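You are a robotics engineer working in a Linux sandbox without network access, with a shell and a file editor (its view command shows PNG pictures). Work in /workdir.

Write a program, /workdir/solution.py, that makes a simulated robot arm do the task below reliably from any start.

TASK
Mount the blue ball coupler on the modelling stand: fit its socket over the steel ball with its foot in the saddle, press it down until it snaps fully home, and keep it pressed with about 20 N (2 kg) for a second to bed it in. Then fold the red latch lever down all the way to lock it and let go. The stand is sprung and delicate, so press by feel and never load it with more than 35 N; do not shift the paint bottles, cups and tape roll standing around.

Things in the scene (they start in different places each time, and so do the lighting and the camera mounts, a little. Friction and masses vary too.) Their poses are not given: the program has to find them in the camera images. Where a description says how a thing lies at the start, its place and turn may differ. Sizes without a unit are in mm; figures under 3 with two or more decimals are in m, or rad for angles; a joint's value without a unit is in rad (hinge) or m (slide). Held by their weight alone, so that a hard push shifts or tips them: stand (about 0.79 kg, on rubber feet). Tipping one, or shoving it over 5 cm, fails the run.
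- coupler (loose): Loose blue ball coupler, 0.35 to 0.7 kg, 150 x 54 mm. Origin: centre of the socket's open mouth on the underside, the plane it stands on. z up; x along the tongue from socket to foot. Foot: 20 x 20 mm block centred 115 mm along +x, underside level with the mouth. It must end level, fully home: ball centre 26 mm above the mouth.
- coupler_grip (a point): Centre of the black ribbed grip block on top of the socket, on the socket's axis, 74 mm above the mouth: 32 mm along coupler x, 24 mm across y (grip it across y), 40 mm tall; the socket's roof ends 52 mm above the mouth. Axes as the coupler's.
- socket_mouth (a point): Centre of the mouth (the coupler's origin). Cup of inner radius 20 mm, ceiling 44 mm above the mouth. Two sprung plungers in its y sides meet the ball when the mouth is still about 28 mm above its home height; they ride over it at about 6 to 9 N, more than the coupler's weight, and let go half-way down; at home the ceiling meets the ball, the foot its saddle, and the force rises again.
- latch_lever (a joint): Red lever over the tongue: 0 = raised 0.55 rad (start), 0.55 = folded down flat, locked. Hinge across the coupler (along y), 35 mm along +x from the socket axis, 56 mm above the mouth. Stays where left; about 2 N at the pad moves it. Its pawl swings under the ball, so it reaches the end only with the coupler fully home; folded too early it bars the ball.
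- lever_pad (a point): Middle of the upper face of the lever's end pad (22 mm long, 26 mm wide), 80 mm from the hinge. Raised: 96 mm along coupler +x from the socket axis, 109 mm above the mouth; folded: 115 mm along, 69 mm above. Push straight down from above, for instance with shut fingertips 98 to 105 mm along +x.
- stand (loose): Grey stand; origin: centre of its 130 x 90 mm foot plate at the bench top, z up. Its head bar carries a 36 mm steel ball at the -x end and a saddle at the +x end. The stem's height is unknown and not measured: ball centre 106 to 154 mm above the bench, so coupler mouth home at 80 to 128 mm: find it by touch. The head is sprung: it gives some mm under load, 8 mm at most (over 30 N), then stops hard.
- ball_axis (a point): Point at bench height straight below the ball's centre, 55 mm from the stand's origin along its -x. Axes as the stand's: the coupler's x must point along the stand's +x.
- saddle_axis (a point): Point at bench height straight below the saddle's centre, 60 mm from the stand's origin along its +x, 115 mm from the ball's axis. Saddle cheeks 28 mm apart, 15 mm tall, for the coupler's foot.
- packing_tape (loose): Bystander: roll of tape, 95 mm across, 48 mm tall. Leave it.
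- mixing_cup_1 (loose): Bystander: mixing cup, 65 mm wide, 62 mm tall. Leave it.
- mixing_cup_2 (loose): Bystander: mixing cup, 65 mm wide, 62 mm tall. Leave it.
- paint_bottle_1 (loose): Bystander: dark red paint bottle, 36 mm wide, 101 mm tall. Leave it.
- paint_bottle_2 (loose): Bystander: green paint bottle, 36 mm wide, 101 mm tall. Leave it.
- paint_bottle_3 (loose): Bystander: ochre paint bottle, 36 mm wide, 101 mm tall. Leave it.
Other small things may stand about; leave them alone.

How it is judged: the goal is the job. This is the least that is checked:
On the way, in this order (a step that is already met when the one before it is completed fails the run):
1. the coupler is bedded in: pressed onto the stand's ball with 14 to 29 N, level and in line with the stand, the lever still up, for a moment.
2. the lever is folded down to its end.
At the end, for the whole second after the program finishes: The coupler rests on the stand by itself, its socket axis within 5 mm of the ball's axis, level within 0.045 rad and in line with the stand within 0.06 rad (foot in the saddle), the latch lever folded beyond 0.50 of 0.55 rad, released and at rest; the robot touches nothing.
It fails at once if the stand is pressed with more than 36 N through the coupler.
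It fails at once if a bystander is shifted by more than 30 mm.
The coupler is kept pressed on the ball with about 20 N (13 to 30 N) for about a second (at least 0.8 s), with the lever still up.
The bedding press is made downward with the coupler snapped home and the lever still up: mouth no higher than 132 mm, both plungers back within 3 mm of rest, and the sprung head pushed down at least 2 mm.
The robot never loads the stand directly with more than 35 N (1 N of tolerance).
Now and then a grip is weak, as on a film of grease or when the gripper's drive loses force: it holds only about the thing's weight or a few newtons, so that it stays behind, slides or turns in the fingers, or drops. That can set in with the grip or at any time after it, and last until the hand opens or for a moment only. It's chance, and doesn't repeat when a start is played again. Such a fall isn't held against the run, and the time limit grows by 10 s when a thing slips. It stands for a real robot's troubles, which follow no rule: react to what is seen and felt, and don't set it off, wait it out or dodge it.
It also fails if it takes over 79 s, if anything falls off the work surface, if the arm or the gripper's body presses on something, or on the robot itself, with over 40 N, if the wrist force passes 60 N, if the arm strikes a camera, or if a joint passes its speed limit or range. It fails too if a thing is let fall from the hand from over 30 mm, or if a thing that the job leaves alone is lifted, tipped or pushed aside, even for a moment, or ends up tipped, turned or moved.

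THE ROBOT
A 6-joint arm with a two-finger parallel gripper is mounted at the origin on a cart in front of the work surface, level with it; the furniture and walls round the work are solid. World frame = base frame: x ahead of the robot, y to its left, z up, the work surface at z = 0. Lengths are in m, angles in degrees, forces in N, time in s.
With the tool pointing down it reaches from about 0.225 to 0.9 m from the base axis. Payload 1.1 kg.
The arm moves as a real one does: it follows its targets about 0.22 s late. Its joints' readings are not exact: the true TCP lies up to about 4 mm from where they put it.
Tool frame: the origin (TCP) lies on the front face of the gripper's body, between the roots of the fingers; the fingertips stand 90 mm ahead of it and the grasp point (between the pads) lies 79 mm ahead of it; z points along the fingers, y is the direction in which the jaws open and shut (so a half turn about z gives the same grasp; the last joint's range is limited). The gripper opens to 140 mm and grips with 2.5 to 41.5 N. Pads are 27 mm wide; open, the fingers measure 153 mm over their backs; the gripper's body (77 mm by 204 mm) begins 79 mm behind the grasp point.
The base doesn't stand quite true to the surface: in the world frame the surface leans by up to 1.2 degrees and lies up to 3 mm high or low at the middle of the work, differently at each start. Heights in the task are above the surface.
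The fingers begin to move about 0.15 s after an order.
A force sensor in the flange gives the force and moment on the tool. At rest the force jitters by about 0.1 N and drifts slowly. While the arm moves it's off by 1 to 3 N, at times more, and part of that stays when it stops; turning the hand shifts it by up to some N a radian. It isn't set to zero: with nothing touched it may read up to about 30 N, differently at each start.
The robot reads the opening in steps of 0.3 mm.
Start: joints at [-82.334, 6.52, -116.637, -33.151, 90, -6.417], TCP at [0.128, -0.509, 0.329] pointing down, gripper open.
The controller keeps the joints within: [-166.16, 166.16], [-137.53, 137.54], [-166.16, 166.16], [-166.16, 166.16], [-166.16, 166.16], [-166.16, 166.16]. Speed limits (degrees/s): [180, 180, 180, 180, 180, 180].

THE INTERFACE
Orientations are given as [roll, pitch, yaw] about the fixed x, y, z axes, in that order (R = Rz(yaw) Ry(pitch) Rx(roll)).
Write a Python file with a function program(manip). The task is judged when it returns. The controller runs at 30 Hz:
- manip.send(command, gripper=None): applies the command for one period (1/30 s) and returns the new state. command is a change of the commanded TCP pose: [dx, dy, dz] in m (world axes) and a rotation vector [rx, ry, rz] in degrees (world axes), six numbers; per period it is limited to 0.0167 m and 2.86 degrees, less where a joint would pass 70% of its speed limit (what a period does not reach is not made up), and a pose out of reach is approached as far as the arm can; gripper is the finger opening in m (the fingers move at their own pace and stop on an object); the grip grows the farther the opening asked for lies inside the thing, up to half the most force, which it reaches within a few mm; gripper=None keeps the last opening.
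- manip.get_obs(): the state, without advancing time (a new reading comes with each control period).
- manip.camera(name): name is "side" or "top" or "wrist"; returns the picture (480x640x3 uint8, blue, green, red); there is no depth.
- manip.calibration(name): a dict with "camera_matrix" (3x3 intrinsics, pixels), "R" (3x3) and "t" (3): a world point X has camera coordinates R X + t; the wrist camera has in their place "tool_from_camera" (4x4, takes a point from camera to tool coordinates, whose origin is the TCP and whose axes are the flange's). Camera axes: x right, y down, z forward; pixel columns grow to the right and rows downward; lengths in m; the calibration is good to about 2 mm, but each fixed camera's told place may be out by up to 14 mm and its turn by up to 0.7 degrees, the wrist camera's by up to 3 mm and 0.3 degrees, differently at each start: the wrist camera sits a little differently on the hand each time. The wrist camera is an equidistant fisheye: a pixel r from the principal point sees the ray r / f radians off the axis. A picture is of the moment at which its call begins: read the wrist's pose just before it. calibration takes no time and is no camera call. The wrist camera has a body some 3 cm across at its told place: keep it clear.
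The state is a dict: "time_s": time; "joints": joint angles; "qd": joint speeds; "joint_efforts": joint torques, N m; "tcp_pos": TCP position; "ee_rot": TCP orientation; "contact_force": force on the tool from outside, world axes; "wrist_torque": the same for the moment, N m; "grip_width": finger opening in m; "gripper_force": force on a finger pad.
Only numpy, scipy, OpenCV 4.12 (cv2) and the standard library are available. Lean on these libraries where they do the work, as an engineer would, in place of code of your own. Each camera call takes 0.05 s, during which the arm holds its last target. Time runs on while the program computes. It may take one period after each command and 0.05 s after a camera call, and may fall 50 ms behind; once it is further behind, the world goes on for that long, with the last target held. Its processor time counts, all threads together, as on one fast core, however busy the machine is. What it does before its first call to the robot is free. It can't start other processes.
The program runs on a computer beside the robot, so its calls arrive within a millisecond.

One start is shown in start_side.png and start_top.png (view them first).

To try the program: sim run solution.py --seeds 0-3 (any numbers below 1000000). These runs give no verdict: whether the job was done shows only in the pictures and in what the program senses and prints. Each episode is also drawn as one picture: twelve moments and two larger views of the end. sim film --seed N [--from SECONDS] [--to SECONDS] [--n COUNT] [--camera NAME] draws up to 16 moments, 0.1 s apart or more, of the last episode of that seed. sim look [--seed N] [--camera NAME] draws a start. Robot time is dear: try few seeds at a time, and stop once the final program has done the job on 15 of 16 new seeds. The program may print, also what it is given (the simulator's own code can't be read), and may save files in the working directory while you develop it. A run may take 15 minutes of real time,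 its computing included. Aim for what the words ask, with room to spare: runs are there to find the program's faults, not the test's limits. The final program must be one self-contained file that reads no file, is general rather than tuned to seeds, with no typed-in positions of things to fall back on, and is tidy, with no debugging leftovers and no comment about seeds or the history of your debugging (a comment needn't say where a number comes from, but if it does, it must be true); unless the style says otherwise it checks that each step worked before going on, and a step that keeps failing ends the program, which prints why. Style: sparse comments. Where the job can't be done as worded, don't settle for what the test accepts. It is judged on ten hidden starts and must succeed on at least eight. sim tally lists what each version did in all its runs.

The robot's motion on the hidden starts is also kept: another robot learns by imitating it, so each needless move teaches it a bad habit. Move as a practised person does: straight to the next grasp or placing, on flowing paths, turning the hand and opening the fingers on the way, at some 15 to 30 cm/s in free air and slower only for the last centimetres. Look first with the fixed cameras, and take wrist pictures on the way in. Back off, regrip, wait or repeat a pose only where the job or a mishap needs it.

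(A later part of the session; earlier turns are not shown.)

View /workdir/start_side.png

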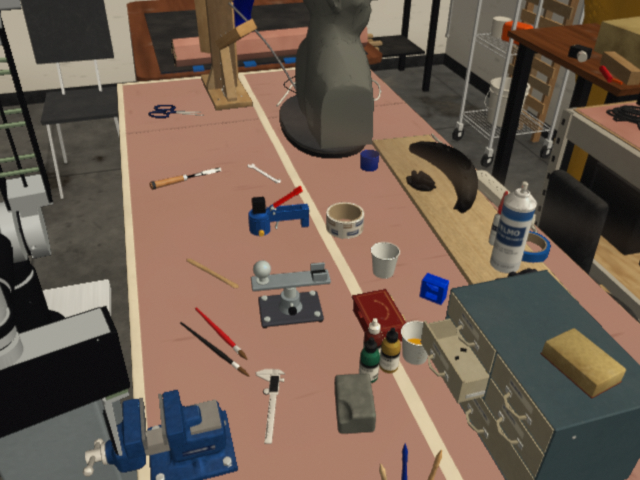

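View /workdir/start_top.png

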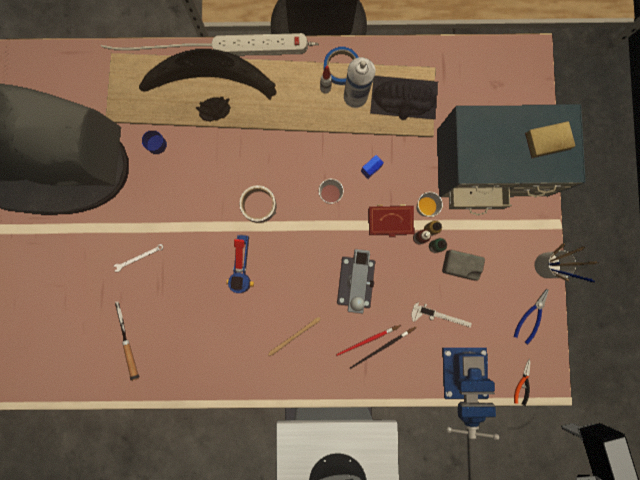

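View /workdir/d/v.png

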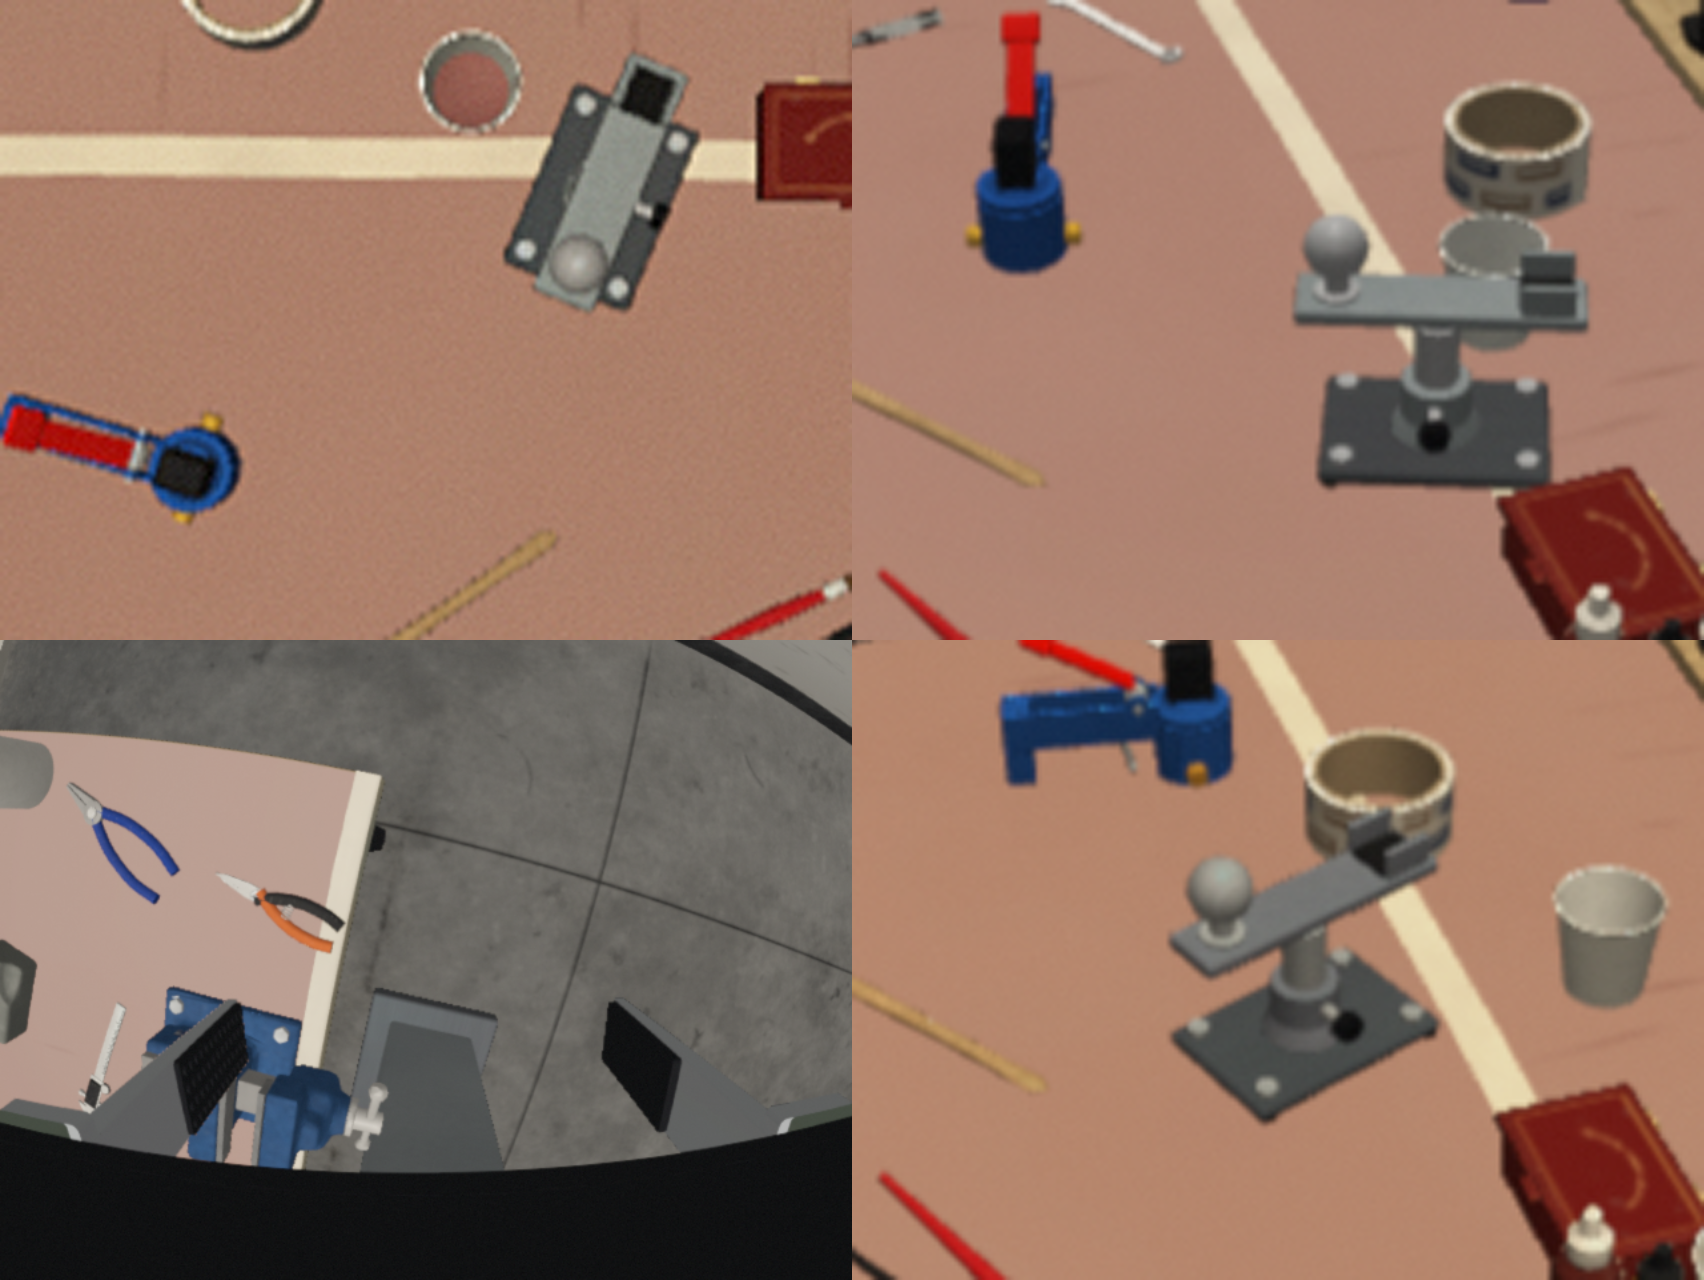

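```bash
cd /workdir; cat > t0.py <<'E'
import cv2,numpy as np,pickle,glob
D=[pickle.load(open(f,'rb')) for f in sorted(glob.glob('d/start*'))]
d=D[0];c=d['top_cal'];print(c['t'])
def bp(u,v,z):
    r=c['R'].T@np.linalg.solve(c['camera_matrix'],[u,v,1]);o=-c['R'].T@c['t'];return o+r*(z-o[2])/r[2]
f=lambda u,v,z:bp(190+(u+.5)/4-.5,180+(v+.5)/4-.5,z)
g=f(186,472,.094);p=f(24,428,.109);print(g,p,np.degrees(np.arctan2(*(p-g)[1::-1])))
g=f(579,264,.14);p=f(649,95,.11);print(g,p,np.degrees(np.arctan2(*(p-g)[1::-1])))
E
python3 t0.py
```

```text
[0.09495253 0.62392976 1.37485898]
[0.47450246 0.27465067 0.094     ] [0.50250803 0.37244379 0.109     ] 74.01957115661143
[0.60100877 0.03145485 0.14      ] [ 0.70689958 -0.0135751   0.11      ] -23.037567631479547
```

```bash
cd /workdir; cat > ex1.py <<'E'
import numpy as np, cv2, pickle
from scipy.spatial.transform import Rotation as Ro
def program(m):
    o=m.get_obs(); log=[]; pics=[]
    S={'p':o['tcp_pos'].copy(),'R':Ro.from_euler('xyz',o['ee_rot'],degrees=True),'tag':''}
    def snap(tag):
        o=m.get_obs(); pics.append((tag,o,m.camera('wrist')))
    def step(p,R,g=None):
        o=m.send(np.r_[p-S['p'],(R*S['R'].inv()).as_rotvec(degrees=True)],g); S['p']=p;S['R']=R
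        log.append((S['tag'],p,R.as_matrix(),o))
    def go(p,yaw,T,g=None,tag='',shots=(),pitch=0):
        S['tag']=tag
        p0,R0=S['p'],S['R'];R1=Ro.from_euler('xyz',[180,pitch,yaw],degrees=True);w=(R1*R0.inv()).as_rotvec();n=int(T*30)
        for i in range(1,n+1):
            s=i/n;s=s**3*(10-15*s+6*s*s)
            step(p0+s*(np.array(p)-p0),Ro.from_rotvec(w*s)*R0,g)
            if i in shots: snap(tag+str(i))
    def wait(T,g=None):
        for i in range(int(T*30)): step(S['p'],S['R'],g)
    go([.45,-.12,.33],-20,2.5,tag='a',shots=(45,));wait(.6);snap('a')
    go([.58,.03,.30],-23,1.3,tag='b');wait(.6);snap('b')
    go([.56,.12,.28],-23,1.,tag='c');wait(.6);snap('c')
    go([.56,.15,.28],-90,1.6,tag='d');wait(.6);snap('d')
    go([.50,.17,.25],0,2.1,tag='e');wait(.6);snap('e')
    go([.46,.22,.25],74,1.8,tag='f');wait(.6);snap('f')
    go([.4745,.2746,.21],74,1.,.08,tag='g');wait(.6);snap('g')
    go([.42,.33,.21],-16,2.1,.14,tag='h');wait(.6);snap('h')
    wait(1.5,0.0);snap('shut')
    pickle.dump((log,pics,m.calibration('wrist')),open('/workdir/d/ex1.pkl','wb'))
E
sim run ex1.py --seeds 0; python3 -c "
import cv2,numpy as np,pickle
log,pics,cal=pickle.load(open('d/ex1.pkl','rb'))
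I=[p[2] for p in pics]
cv2.imwrite('d/v.png',np.vstack([np.hstack(I[i:i+3]) for i in (0,3,6)]))
for i,(t,p,R,o) in enumerate(log):
  if i%6==0: print(t,round(o['time_s'],2),np.round(p*1e3,1),np.round((o['tcp_pos']-p)*1e3,2),np.round(o['contact_force'],2),np.round(o['wrist_torque'],3),round(o['grip_width'],4),np.round(o['joints'][[0,5]],1))
"
```

View /workdir/d/v.png

```text
seed 0: ran (21.5 s)
  peaks (forces smoothed over 0.04 s; joint_speed as a share of its limit): {'wrist_N': 1.05, 'joint_speed': 0.47}
seed 0 drawn, picture: /workdir/pics/film_3_0.png
1 run
a 0.03 [ 127.7 -509.1  328.6] [-0.01 -0.01  0.  ] [  3.91   6.64 -11.  ] [ 0.223 -0.017  0.061] 0.1396 [-82.3  -6.4]
a 0.23 [ 130.  -506.3  328.6] [-2.27 -2.72  0.11] [  3.35   6.38 -11.2 ] [ 0.219 -0.013  0.067] 0.1396 [-82.3  -6.4]
a 0.43 [ 140.5 -493.7  328.7] [-10.12 -12.52   0.73] [  2.78   5.79 -11.06] [0.196 0.024 0.057] 0.1396 [-82.   -6.5]
a 0.63 [ 162.2 -467.4  328.8] [-20.86 -25.42   0.18] [  2.31   6.52 -11.46] [0.192 0.03  0.062] 0.1396 [-80.6  -7. ]
a 0.83 [ 195.4 -427.4  328.9] [-31.9  -39.18   0.19] [  0.88   5.73 -10.45] [0.192 0.056 0.064] 0.1396 [-77.5  -7.7]
a 1.03 [ 237.5 -376.5  329.1] [-41.09 -50.9    0.37] [  1.29   6.89 -10.27] [0.183 0.072 0.061] 0.1396 [-72.5  -8.3]
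a 1.23 [ 284.8 -319.4  329.3] [-46.46 -58.4    0.87] [  0.07   6.33 -11.53] [0.174 0.1   0.053] 0.1396 [-65.3  -8.4]
a 1.43 [ 332.5 -261.8  329.5] [-47.43 -59.86   0.93] [ -0.65   5.09 -11.34] [0.165 0.123 0.056] 0.1396 [-56.3  -7.5]
a 1.68 [ 375.9 -209.5  329.7] [-36.9  -46.06   0.89] [ -2.72   5.51 -11.14] [0.12  0.167 0.057] 0.1396 [-45.   -5.6]
a 1.88 [ 410.7 -167.4  329.8] [-36.36 -43.29   0.21] [ -2.57   4.93 -11.41] [0.121 0.172 0.058] 0.1396 [-37.2  -4.3]
a 2.08 [ 434.5 -138.7  329.9] [-26.53 -30.86   0.14] [ -3.83   4.68 -11.06] [0.108 0.169 0.056] 0.1396 [-30.2  -3.2]
a 2.28 [ 446.7 -124.   330. ] [-15.16 -16.4    0.06] [ -3.64   5.39 -10.86] [0.113 0.177 0.069] 0.1396 [-25.5  -2.6]
a 2.48 [ 449.9 -120.1  330. ] [-5.34 -5.29  0.16] [ -4.5    3.86 -11.52] [0.069 0.194 0.059] 0.1396 [-23.   -2.3]
a 2.68 [ 450. -120.  330.] [-1.04 -1.02  0.13] [ -4.5    3.86 -11.37] [0.054 0.203 0.059] 0.1396 [-22.3  -2.2]
a 2.88 [ 450. -120.  330.] [-0.29 -0.45  0.19] [ -4.67   3.7  -11.25] [0.06  0.211 0.054] 0.1396 [-22.2  -2.2]
a 3.08 [ 450. -120.  330.] [-0.1  -0.28  0.17] [ -4.31   3.81 -11.44] [0.057 0.201 0.056] 0.1396 [-22.2  -2.2]
b 3.33 [ 451.2 -118.6  329.7] [-1.2  -1.53  0.43] [ -4.4    3.91 -11.3 ] [0.047 0.203 0.054] 0.1396 [-22.2  -2.2]
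b 3.53 [ 464.4 -103.4  326.7] [-12.1  -14.16   3.11] [ -4.77   4.18 -11.52] [0.048 0.246 0.063] 0.1396 [-21.8  -1.7]
b 3.73 [493.6 -69.7 319.9] [-27.53 -32.35   6.85] [ -4.89   3.73 -11.29] [0.031 0.238 0.06 ] 0.1396 [-19.4   1. ]
b 3.93 [530.5 -27.2 311.4] [-36.11 -42.82   8.9 ] [ -5.58   4.31 -11.92] [0.058 0.236 0.057] 0.1396 [-14.8   6.2]
b 4.13 [561.8   9.  304.2] [-32.11 -38.36   7.76] [ -4.13   2.25 -11.11] [0.071 0.194 0.055] 0.1396 [-9.5 12.3]
b 4.33 [577.8  27.4 300.5] [-17.99 -21.35   3.88] [ -4.6    4.51 -11.19] [0.105 0.181 0.058] 0.1396 [-5.4 17. ]
b 4.53 [580.  30. 300.] [-4.32 -5.02  0.66] [ -3.94   4.92 -11.42] [0.093 0.174 0.052] 0.1396 [-3.4 19.4]
b 4.73 [580.  30. 300.] [-0.61 -1.01  0.59] [ -4.31   4.14 -11.03] [0.084 0.205 0.06 ] 0.1396 [-2.9 20.1]
b 4.93 [580.  30. 300.] [-0.06 -0.58  0.61] [ -4.38   4.51 -11.33] [0.078 0.21  0.057] 0.1396 [-2.9 20.1]
c 5.18 [580.  30. 300.] [ 0.02 -0.32  0.29] [ -4.45   4.22 -11.3 ] [0.067 0.211 0.064] 0.1396 [-2.9 20.2]
c 5.38 [578.3  37.8 298.3] [ 1.73 -7.51  1.92] [ -4.22   4.21 -10.84] [0.062 0.201 0.057] 0.1396 [-2.8 20.2]
c 5.58 [572.5  63.9 292.5] [  5.97 -24.54   6.28] [ -4.21   3.6  -10.67] [0.038 0.186 0.056] 0.1396 [-1.9 21.1]
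c 5.78 [565.2  96.5 285.2] [  7.36 -31.93   7.37] [ -3.58   3.13 -10.56] [0.065 0.185 0.05 ] 0.1396 [ 0.6 23.6]
c 5.98 [560.7 116.8 280.7] [  4.98 -21.61   4.92] [ -3.8    5.02 -10.5 ] [0.115 0.19  0.054] 0.1396 [ 3.7 26.6]
c 6.18 [560. 120. 280.] [ 1.26 -5.46  1.27] [ -4.     4.41 -10.73] [0.096 0.182 0.054] 0.1396 [ 5.7 28.6]
c 6.38 [560. 120. 280.] [ 0.26 -0.94  0.38] [ -3.76   4.35 -11.11] [0.08 0.18 0.05] 0.1396 [ 6.1 29.1]
c 6.58 [560. 120. 280.] [ 0.15 -0.54  0.28] [ -3.67   4.3  -10.78] [0.082 0.179 0.051] 0.1396 [ 6.2 29.2]
d 6.83 [560. 120. 280.] [ 0.06 -0.29  0.19] [ -4.27   4.54 -10.9 ] [0.08  0.188 0.064] 0.1396 [ 6.2 29.2]
d 7.03 [560.  120.7 280. ] [ 0.02 -0.87  0.16] [ -3.75   3.85 -11.18] [0.077 0.187 0.059] 0.1396 [ 6.2 29.3]
d 7.23 [560.  123.8 280. ] [-0.16 -3.01 -0.05] [ -3.32   4.98 -11.28] [0.086 0.168 0.058] 0.1396 [ 6.3 31.6]
d 7.43 [560.  129.3 280. ] [-0.69 -5.54 -0.69] [ -2.77   4.88 -11.14] [0.085 0.153 0.051] 0.1396 [ 6.6 38.7]
d 7.63 [560.  136.2 280. ] [-0.55 -7.07 -0.55] [ -1.69   5.87 -11.32] [0.16  0.129 0.058] 0.1396 [ 7.1 51.1]
d 7.83 [560.  142.7 280. ] [-0.52 -7.   -0.53] [  0.89   6.78 -10.71] [0.207 0.061 0.052] 0.1396 [ 7.8 66.5]
d 8.03 [560.  147.5 280. ] [-0.53 -5.33 -0.54] [  2.98   5.95 -11.44] [ 0.225 -0.019  0.057] 0.1396 [ 8.4 81.3]
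d 8.23 [560.  149.7 280. ] [-0.53 -2.8  -0.55] [  4.27   5.79 -10.5 ] [ 0.22  -0.04   0.051] 0.1396 [ 8.9 92.2]
d 8.43 [560. 150. 280.] [-0.54 -0.77 -0.55] [  4.77   5.28 -11.06] [ 0.226 -0.08   0.059] 0.1396 [ 9.1 97.6]
d 8.63 [560. 150. 280.] [-0.23 -0.24 -0.15] [  5.44   5.35 -11.75] [ 0.228 -0.081  0.066] 0.1396 [ 9.2 99. ]
d 8.83 [560. 150. 280.] [-0.05 -0.18  0.07] [  5.27   5.6  -11.3 ] [ 0.229 -0.083  0.069] 0.1396 [ 9.2 99.2]
e 9.08 [560. 150. 280.] [ 0.01 -0.15  0.14] [  5.03   5.65 -11.3 ] [ 0.222 -0.082  0.068] 0.1396 [ 9.2 99.2]
e 9.28 [559.3 150.2 279.7] [ 0.7  -0.34  0.49] [  5.36   5.56 -11.18] [ 0.234 -0.08   0.061] 0.1396 [ 9.2 99.2]
e 9.48 [556.2 151.3 278.1] [ 3.41 -1.01  1.72] [  5.65   5.49 -11.27] [ 0.22  -0.099  0.068] 0.1396 [ 9.2 97.8]
e 9.68 [550.1 153.3 275. ] [ 6.27 -2.05  2.54] [  5.32   5.7  -10.92] [ 0.23  -0.074  0.061] 0.1396 [ 9.4 93.2]
e 9.88 [541.3 156.2 270.6] [ 9.09 -2.97  3.99] [  3.28   5.96 -11.12] [ 0.218 -0.025  0.056] 0.1396 [ 9.7 84.5]
e 10.08 [530.9 159.7 265.4] [10.87 -3.55  4.9 ] [  2.03   7.51 -10.89] [0.231 0.028 0.056] 0.1396 [10.1 72.1]
e 10.28 [520.4 163.2 260.2] [11.2  -3.66  5.08] [ -0.72   5.98 -11.07] [0.173 0.104 0.053] 0.1396 [10.7 57.4]
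e 10.48 [511.2 166.3 255.6] [10.   -3.27  4.49] [ -2.29   5.24 -10.66] [0.129 0.163 0.055] 0.1396 [11.2 42.5]
e 10.68 [504.6 168.5 252.3] [ 7.54 -2.47  3.28] [ -3.52   3.84 -10.04] [0.063 0.182 0.057] 0.1396 [11.7 29.5]
e 10.88 [501.  169.7 250.5] [ 4.47 -1.47  1.76] [ -5.15   2.69 -10.4 ] [0.018 0.203 0.051] 0.1396 [12.1 19.9]
e 11.08 [500. 170. 250.] [ 1.74 -0.57  0.4 ] [ -5.7    1.48 -11.66] [-0.028  0.22   0.059] 0.1396 [12.3 14.6]
e 11.28 [500. 170. 250.] [ 0.43 -0.21  0.04] [ -6.05   1.42 -11.36] [-0.029  0.226  0.062] 0.1396 [12.4 12.8]
e 11.48 [500. 170. 250.] [ 0.14 -0.17  0.13] [ -6.07   1.74 -11.51] [-0.031  0.221  0.067] 0.1396 [12.4 12.4]
e 11.68 [500. 170. 250.] [ 0.06 -0.15  0.15] [ -5.82   1.86 -11.02] [-0.029  0.213  0.057] 0.1396 [12.4 12.4]
f 11.93 [499.9 170.2 250. ] [ 0.17 -0.32  0.15] [ -5.74   1.64 -11.24] [-0.027  0.211  0.061] 0.1396 [12.4 12.4]
f 12.13 [498.1 172.4 250. ] [ 1.63 -2.15  0.15] [ -5.79   1.44 -11.41] [-0.035  0.21   0.053] 0.1396 [12.4 11.9]
f 12.33 [493.7 177.9 250. ] [ 4.23 -5.41  0.14] [ -5.73   1.35 -10.28] [-0.052  0.215  0.053] 0.1396 [12.7  8.7]
f 12.53 [486.8 186.5 250. ] [ 6.77 -8.56  0.14] [ -6.36   0.97 -10.81] [-0.094  0.203  0.054] 0.1396 [13.4  1.3]
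f 12.73 [478.6 196.7 250. ] [  8.26 -10.39   0.16] [ -7.06  -2.5  -10.78] [-0.155  0.2    0.066] 0.1396 [ 14.5 -10. ]
f 12.93 [470.7 206.6 250. ] [  8.19 -10.29   0.18] [ -6.31  -4.5  -11.13] [-0.224  0.165  0.078] 0.1396 [ 15.8 -23.3]
f 13.13 [464.5 214.3 250. ] [ 6.59 -8.29  0.19] [ -5.69  -6.55 -10.6 ] [-0.278  0.116  0.091] 0.1396 [ 17.1 -36.3]
f 13.33 [461.  218.7 250. ] [ 3.97 -5.04  0.2 ] [ -5.04  -7.5  -11.15] [-0.293  0.089  0.089] 0.1396 [ 18.1 -46.5]
f 13.53 [460. 220. 250.] [ 1.38 -1.82  0.2 ] [ -3.96  -7.55 -11.52] [-0.302  0.048  0.093] 0.1396 [ 18.7 -52.5]
f 13.73 [460. 220. 250.] [ 0.21 -0.36  0.18] [ -3.16  -8.71 -11.06] [-0.328  0.007  0.098] 0.1396 [ 18.9 -54.6]
f 13.93 [460. 220. 250.] [ 0.07 -0.2   0.15] [ -3.4   -8.41 -10.82] [-0.327  0.02   0.09 ] 0.1396 [ 18.9 -55. ]
f 14.13 [460. 220. 250.] [ 0.04 -0.17  0.15] [ -3.35  -8.54 -11.14] [-0.318  0.027  0.094] 0.1396 [ 18.9 -55.1]
g 14.38 [460.3 221.  249.2] [-0.26 -1.18  0.92] [ -3.65  -8.7  -11.28] [-0.314  0.021  0.089] 0.1396 [ 18.9 -55.1]
g 14.58 [463.  231.5 241.6] [-3.09 -9.9   7.56] [ -3.6   -8.81 -11.48] [-0.356  0.039  0.092] 0.1089 [ 19.1 -54.9]
g 14.78 [468.2 250.7 227.5] [ -5.06 -18.59  13.79] [ -3.91  -8.84 -10.15] [-0.344  0.034  0.092] 0.0809 [ 20.1 -53.9]
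g 14.98 [472.7 267.9 214.9] [ -4.64 -17.65  12.71] [ -4.62  -8.47 -11.31] [-0.32   0.049  0.096] 0.0801 [ 21.8 -52.2]
g 15.18 [474.5 274.5 210.1] [-2.2  -7.99  5.41] [ -3.83  -8.02 -10.87] [-0.31   0.031  0.096] 0.0801 [ 23.2 -50.8]
g 15.38 [474.5 274.6 210. ] [-0.42 -1.37  0.91] [ -4.24  -9.13 -11.27] [-0.325  0.043  0.096] 0.0801 [ 23.8 -50.2]
g 15.58 [474.5 274.6 210. ] [ 0.02 -0.39  0.62] [ -4.04  -9.07 -11.16] [-0.334  0.044  0.09 ] 0.0801 [ 23.9 -50.1]
g 15.78 [474.5 274.6 210. ] [ 0.06 -0.25  0.39] [ -3.59  -8.79 -11.16] [-0.329  0.044  0.098] 0.0801 [ 23.9 -50.1]
h 16.03 [474.4 274.7 210. ] [ 0.15 -0.28  0.2 ] [ -3.87  -8.79 -10.98] [-0.325  0.036  0.09 ] 0.0801 [ 23.9 -50.1]
h 16.23 [472.8 276.3 210. ] [ 1.56 -1.56  0.2 ] [ -3.94  -8.56 -10.92] [-0.326  0.049  0.098] 0.1108 [ 23.9 -49.6]
h 16.43 [468.6 280.6 210. ] [ 4.67 -3.83  0.29] [ -4.36  -9.3  -10.8 ] [-0.318  0.038  0.098] 0.1388 [ 24.2 -46.5]
h 16.63 [461.8 287.6 210. ] [ 7.47 -6.58 -0.09] [ -4.64  -7.36 -11.28] [-0.294  0.081  0.092] 0.1396 [ 24.7 -39.1]
h 16.83 [452.9 296.6 210. ] [ 9.63 -8.74 -0.07] [ -5.29  -5.88 -10.82] [-0.267  0.109  0.086] 0.1396 [ 25.7 -27.1]
h 17.03 [443.2 306.4 210. ] [10.61 -9.71 -0.05] [-6.5  -4.27 -9.79] [-0.204  0.16   0.074] 0.1396 [ 27.  -11.5]
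h 17.23 [434.1 315.6 210. ] [10.2  -9.27 -0.04] [ -6.25  -2.6  -10.94] [-0.151  0.195  0.062] 0.1396 [28.3  5.5]
h 17.43 [426.8 323.  210. ] [ 8.47 -7.52 -0.03] [ -6.55  -0.03 -11.98] [-0.081  0.221  0.058] 0.1396 [29.7 21.5]
h 17.63 [422.2 327.8 210. ] [ 5.85 -4.87 -0.03] [ -5.38   2.83 -11.89] [-0.007  0.218  0.051] 0.1396 [30.8 34.5]
h 17.83 [420.2 329.8 210. ] [ 3.07 -2.06 -0.02] [ -4.94   3.49 -11.16] [0.038 0.203 0.051] 0.1396 [31.5 42.9]
h 18.03 [420. 330. 210.] [ 1.12 -0.21 -0.03] [ -4.19   3.34 -10.55] [0.042 0.183 0.041] 0.1396 [31.8 46.8]
h 18.23 [420. 330. 210.] [ 0.32 -0.07  0.08] [ -4.49   3.1  -11.19] [0.044 0.199 0.05 ] 0.1396 [31.8 47.7]
h 18.43 [420. 330. 210.] [ 0.13 -0.13  0.15] [ -4.45   3.26 -11.13] [0.034 0.189 0.052] 0.1396 [31.8 47.8]
h 18.68 [420. 330. 210.] [ 0.05 -0.13  0.16] [ -4.39   3.43 -11.01] [0.038 0.187 0.052] 0.1396 [31.8 47.8]
h 18.88 [420. 330. 210.] [ 0.02 -0.13  0.15] [ -4.06   3.28 -10.99] [0.046 0.187 0.053] 0.1294 [31.8 47.8]
h 19.08 [420. 330. 210.] [ 0.02 -0.13  0.15] [ -4.38   3.34 -11.08] [0.033 0.19  0.046] 0.0873 [31.8 47.8]
h 19.28 [420. 330. 210.] [ 0.02 -0.13  0.15] [ -4.48   3.28 -11.07] [0.033 0.185 0.047] 0.0438 [31.8 47.8]
h 19.48 [420. 330. 210.] [ 0.01 -0.13  0.15] [ -4.3    3.49 -11.66] [0.038 0.185 0.042] 0.0039 [31.8 47.8]
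h 19.68 [420. 330. 210.] [ 0.02 -0.13  0.15] [ -4.24   3.36 -11.17] [0.043 0.184 0.05 ] 0.0006 [31.8 47.8]
h 19.88 [420. 330. 210.] [ 0.01 -0.13  0.15] [ -4.21   3.48 -11.01] [0.035 0.192 0.056] 0.0006 [31.8 47.8]
h 20.08 [420. 330. 210.] [ 0.02 -0.13  0.15] [ -4.48   3.34 -11.12] [0.038 0.193 0.051] 0.0006 [31.8 47.8]
```

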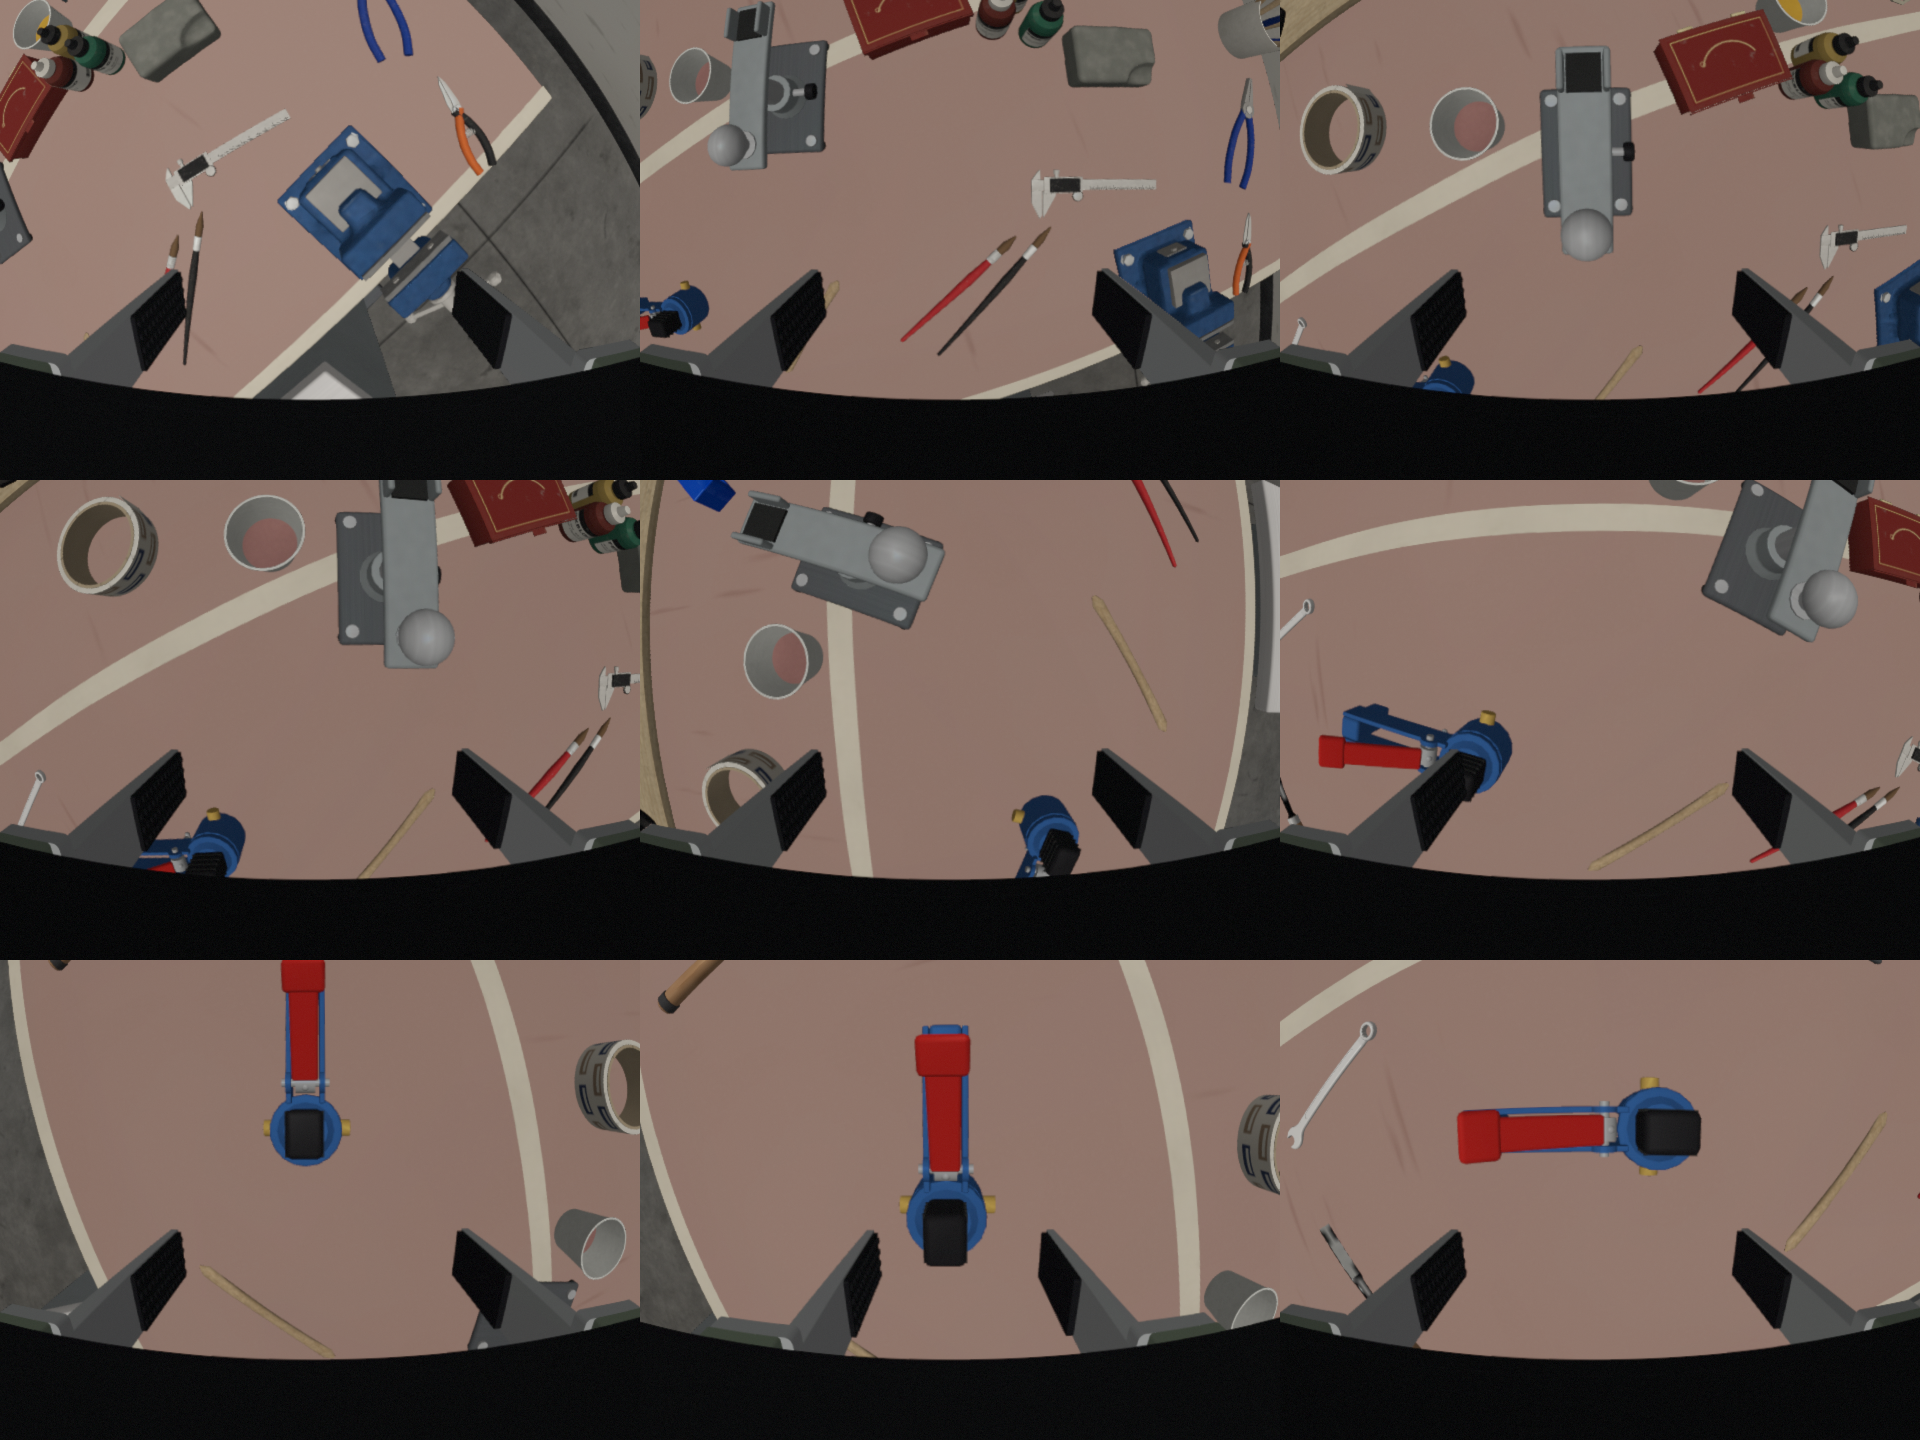

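```bash
cd /workdir; python3 -c "
import cv2,numpy as np,pickle
log,pics,cal=pickle.load(open('d/ex1.pkl','rb'))
I=[p[2] for p in pics]
g=lambda im:(255*(im/255.)**.7).astype('uint8')
z=lambda im,x,y,w,h,s:cv2.resize(g(im[y:y+h,x:x+w]),None,fx=s,fy=s,interpolation=cv2.INTER_CUBIC)
cv2.imwrite('d/v.png',np.vstack([np.hstack([z(I[1],50,0,150,240,3),z(I[2],230,30,150,240,3),z(I[3],320,0,150,240,3),z(I[5],410,0,200,240,3)]),np.hstack([z(I[4],80,0,250,200,3),z(I[5],30,170,220,200,3),z(I[7],220,110,180,200,3)])]))
"
```

View /workdir/d/v.png

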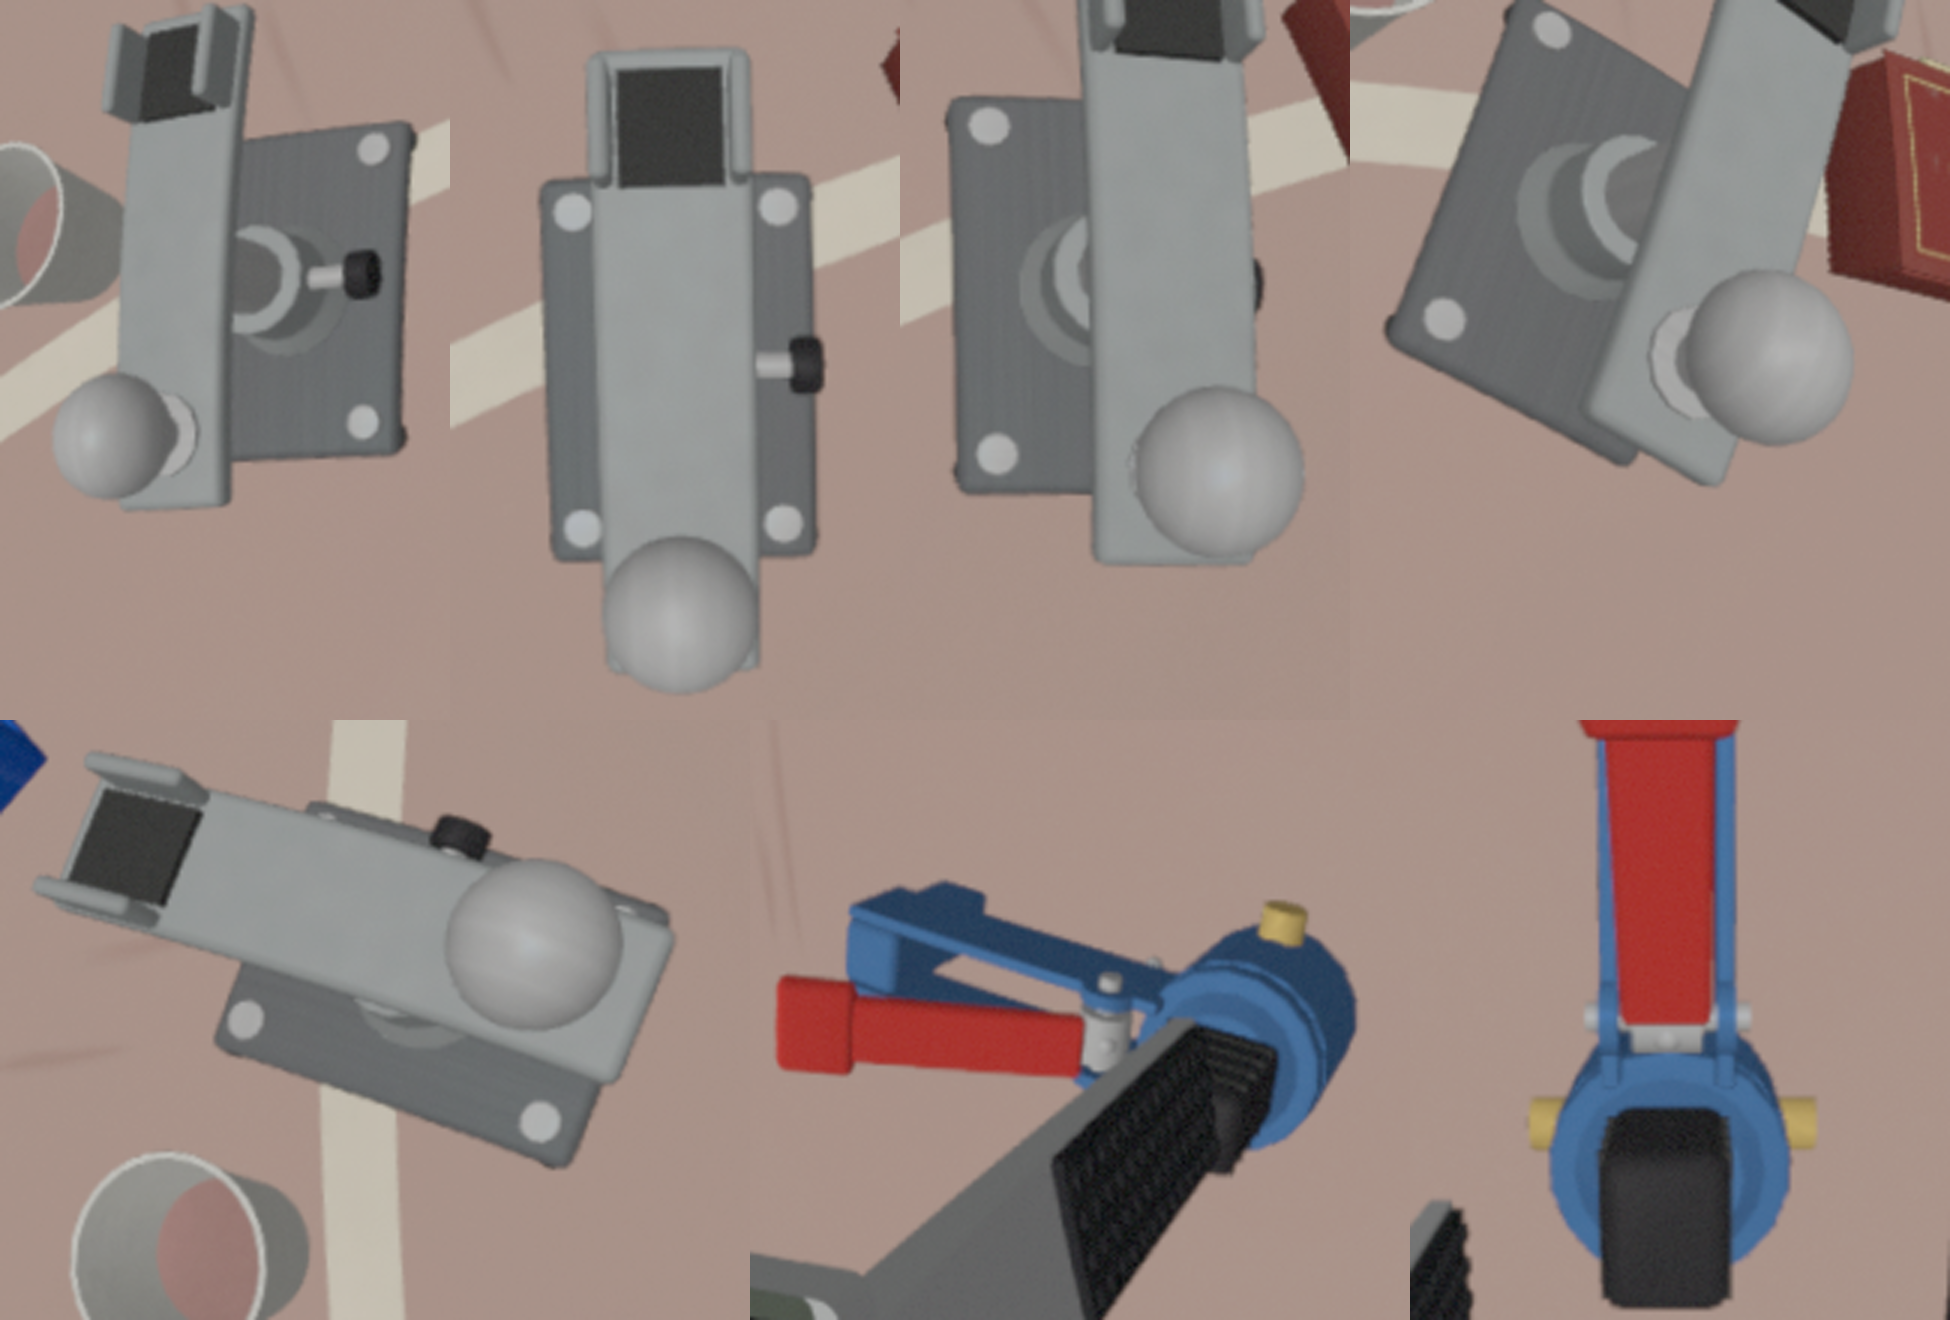

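```bash
cd /workdir; cat > t1.py <<'E'
import cv2,numpy as np,pickle
from scipy.spatial.transform import Rotation as Ro
np.set_printoptions(precision=1,suppress=True)
log,pics,cal=pickle.load(open('d/ex1.pkl','rb'))
K=cal['camera_matrix']
def ray(i,u,v):
    o=pics[i][1];T=np.eye(4);T[:3,:3]=Ro.from_euler('xyz',o['ee_rot'],degrees=True).as_matrix();T[:3,3]=o['tcp_pos'];T=T@cal['tool_from_camera']
    d=np.array([u-K[0,2],v-K[1,2]])/K[0,0];th=np.linalg.norm(d);return T[:3,3],T[:3,:3]@np.r_[d/th*np.sin(th),np.cos(th)]
org={1:(50,0,0,0),2:(230,30,450,0),3:(320,0,900,0),5:(410,0,1350,0),4:(80,0,0,720),55:(30,170,750,720),7:(220,110,1410,720)}
def tri(*obs):
    A=0;b=0;rs=[]
    for k,u,v in obs:
        if k in org: x,y,X,Y=org[k];u,v=x+(u-X+.5)/3-.5,y+(v-Y+.5)/3-.5
        o,d=ray(k%10 if k<100 else k-100,u,v);P=np.eye(3)-np.outer(d,d);A=A+P;b=b+P@o;rs.append((o,P))
    p=np.linalg.solve(A,b);return p*1e3,np.array([np.linalg.norm(P@(p-o))*1e3 for o,P in rs])
P=dict(ball=tri((1,115,436),(2,681,614),(3,1220,471),(5,1771,357),(4,534,944)),
 s_a=tri((2,617,70),(4,66,878)),s_b=tri((2,722,67),(4,106,790)),s_c=tri((2,619,187),(4,164,905),(1,138,123)),s_d=tri((2,725,185),(4,202,812),(3,1222,61)),
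 sc1=tri((2,582,528),(3,997,453),(5,1444,319),(4,540,1121)),sc2=tri((2,573,212),(3,989,126),(5,1552,30),(4,245,1019)),sc3=tri((1,362,422),(2,783,523)),sc4=tri((1,373,149),(2,778,207)),
 bar1=tri((2,607,671),(3,1097,563),(5,1720,487),(4,612,1083)),bar2=tri((2,760,668),(4,675,932),(3,1255,563)),bar3=tri((1,250,5),(2,745,48)),knob=tri((1,362,274),(2,806,364),(4,461,836)),
 ch1=tri((2,598,175),(4,125,905),(1,112,113)),ch2=tri((2,596,57),(4,38,884),(1,119,26)),pl=tri((3,950,99),(5,1512,-3),(4,214,1045),(2,541,183)))
b=P['ball'][0];s=(P['s_a'][0]+P['s_b'][0]+P['s_c'][0]+P['s_d'][0])/4;a=np.arctan2(*(s-b)[1::-1]);print(b,np.degrees(a));R=Ro.from_euler('z',a).as_matrix()
for k,(p,e) in P.items(): print(k,R.T@(p-b),e)
print()
P=dict(pl1=tri((55,1284,911),(7,1815,1122),(106,349,168),(108,370,118)),pl2=tri((7,1531,1122),(106,264,168),(108,370,216)),
pin1=tri((55,1109,982),(7,1750,1016),(106,329,123)),pad=tri((55,815,1025),(107,303,95),(108,199,176)),top=tri((106,304,175),(107,305,281),(108,395,172)),
 arm=tri((55,1082,1046),(7,1665,1023),(108,323,170)))
b=(P['pl1'][0]+P['pl2'][0])/2;b[2]=P['top'][0][2]-94;s=P['pad'][0];a=np.arctan2(*(s-b)[1::-1]);print(b,np.degrees(a));R=Ro.from_euler('z',a).as_matrix()
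for k,(p,e) in P.items(): print(k,R.T@(p-b),e)
E
python3 t1.py; for s in $(seq 8 39); do sim look --seed $s --camera top; done | tail -1; ls pics
```

```text
[595.8  32.2 137.1] -21.36269004055579
ball [0. 0. 0.] [1.3 0.5 0.1 0.4 1.4]
s_a [128.8  12.4 -21.6] [1. 1.]
s_b [129.5 -12.6 -24.9] [1.1 1.1]
s_c [ 99.4  12.8 -25.8] [0.8 0.9 0.8]
s_d [ 99.5 -12.5 -26.3] [1.  1.2 0.3]
sc1 [   3.5   35.3 -116.1] [0.6 0.1 0.7 1.2]
sc2 [ 107.2   34.4 -115.9] [0.8 0.4 0.7 1.6]
sc3 [   2.1  -31.3 -118.4] [0.4 0.4]
sc4 [ 106.2  -32.3 -118.6] [0.3 0.3]
bar1 [-22.   18.2   3.6] [ 9.4  9.3 16.1  5.3]
bar2 [-22.  -18.2 -30.7] [1.  1.3 0.4]
bar3 [136.3 -19.7 -34.3] [0.4 0.4]
knob [ 54.9 -38.  -98.2] [1.1 0.3 1.4]
ch1 [101.1  16.1 -13.5] [0.3 2.1 1.8]
ch2 [129.6  16.2 -13. ] [0.6 1.3 1.1]
pl [ 120.2   46.  -129.1] [0.9 1.8 2.5 0.8]

[465.3 276.4   2.2] 73.56501846050658
pl1 [  0.7 -36.   20.1] [0.7 0.9 1.4 1.3]
pl2 [-0.7 36.  15.5] [0.7 1.  1.6]
pin1 [ 34.  -17.4  66.1] [0.8 1.  0.7]
pad [ 97.   -0.  114.3] [0.5 0.8 1.1]
top [-1.7 -0.9 94. ] [0.3 0.4 0.7]
arm [35.7 -0.2 74.9] [0.3 1.  1.2]
picture: /workdir/pics/look_44.png
film_3_0.png
look_1.png
look_10.png
look_11.png
look_12.png
look_13.png
look_14.png
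look_15.png
look_16.png
look_17.png
look_18.png
look_19.png
look_2.png
look_20.png
look_21.png
look_22.png
look_23.png
look_24.png
look_25.png
look_26.png
look_27.png
look_28.png
look_29.png
look_3.png
look_30.png
look_31.png
look_32.png
look_33.png
look_34.png
look_35.png
look_36.png
look_37.png
look_38.png
look_39.png
look_4.png
look_40.png
look_41.png
look_42.png
look_43.png
look_44.png
look_5.png
look_6.png
look_7.png
look_8.png
look_9.png
```

```bash
cd /workdir; python3 -c "
import cv2,numpy as np
I=[cv2.imread('pics/look_%d.png'%i)[150:370,140:440] for i in range(13,45)]
for i,a in enumerate(I): cv2.putText(a,str(i+8),(2,16),0,.6,(255,255,255),2)
I+=[I[0]*0]*4
cv2.imwrite('d/v.png',np.vstack([np.hstack(I[i:i+6]) for i in range(0,36,6)]))
"
```

View /workdir/d/v.png

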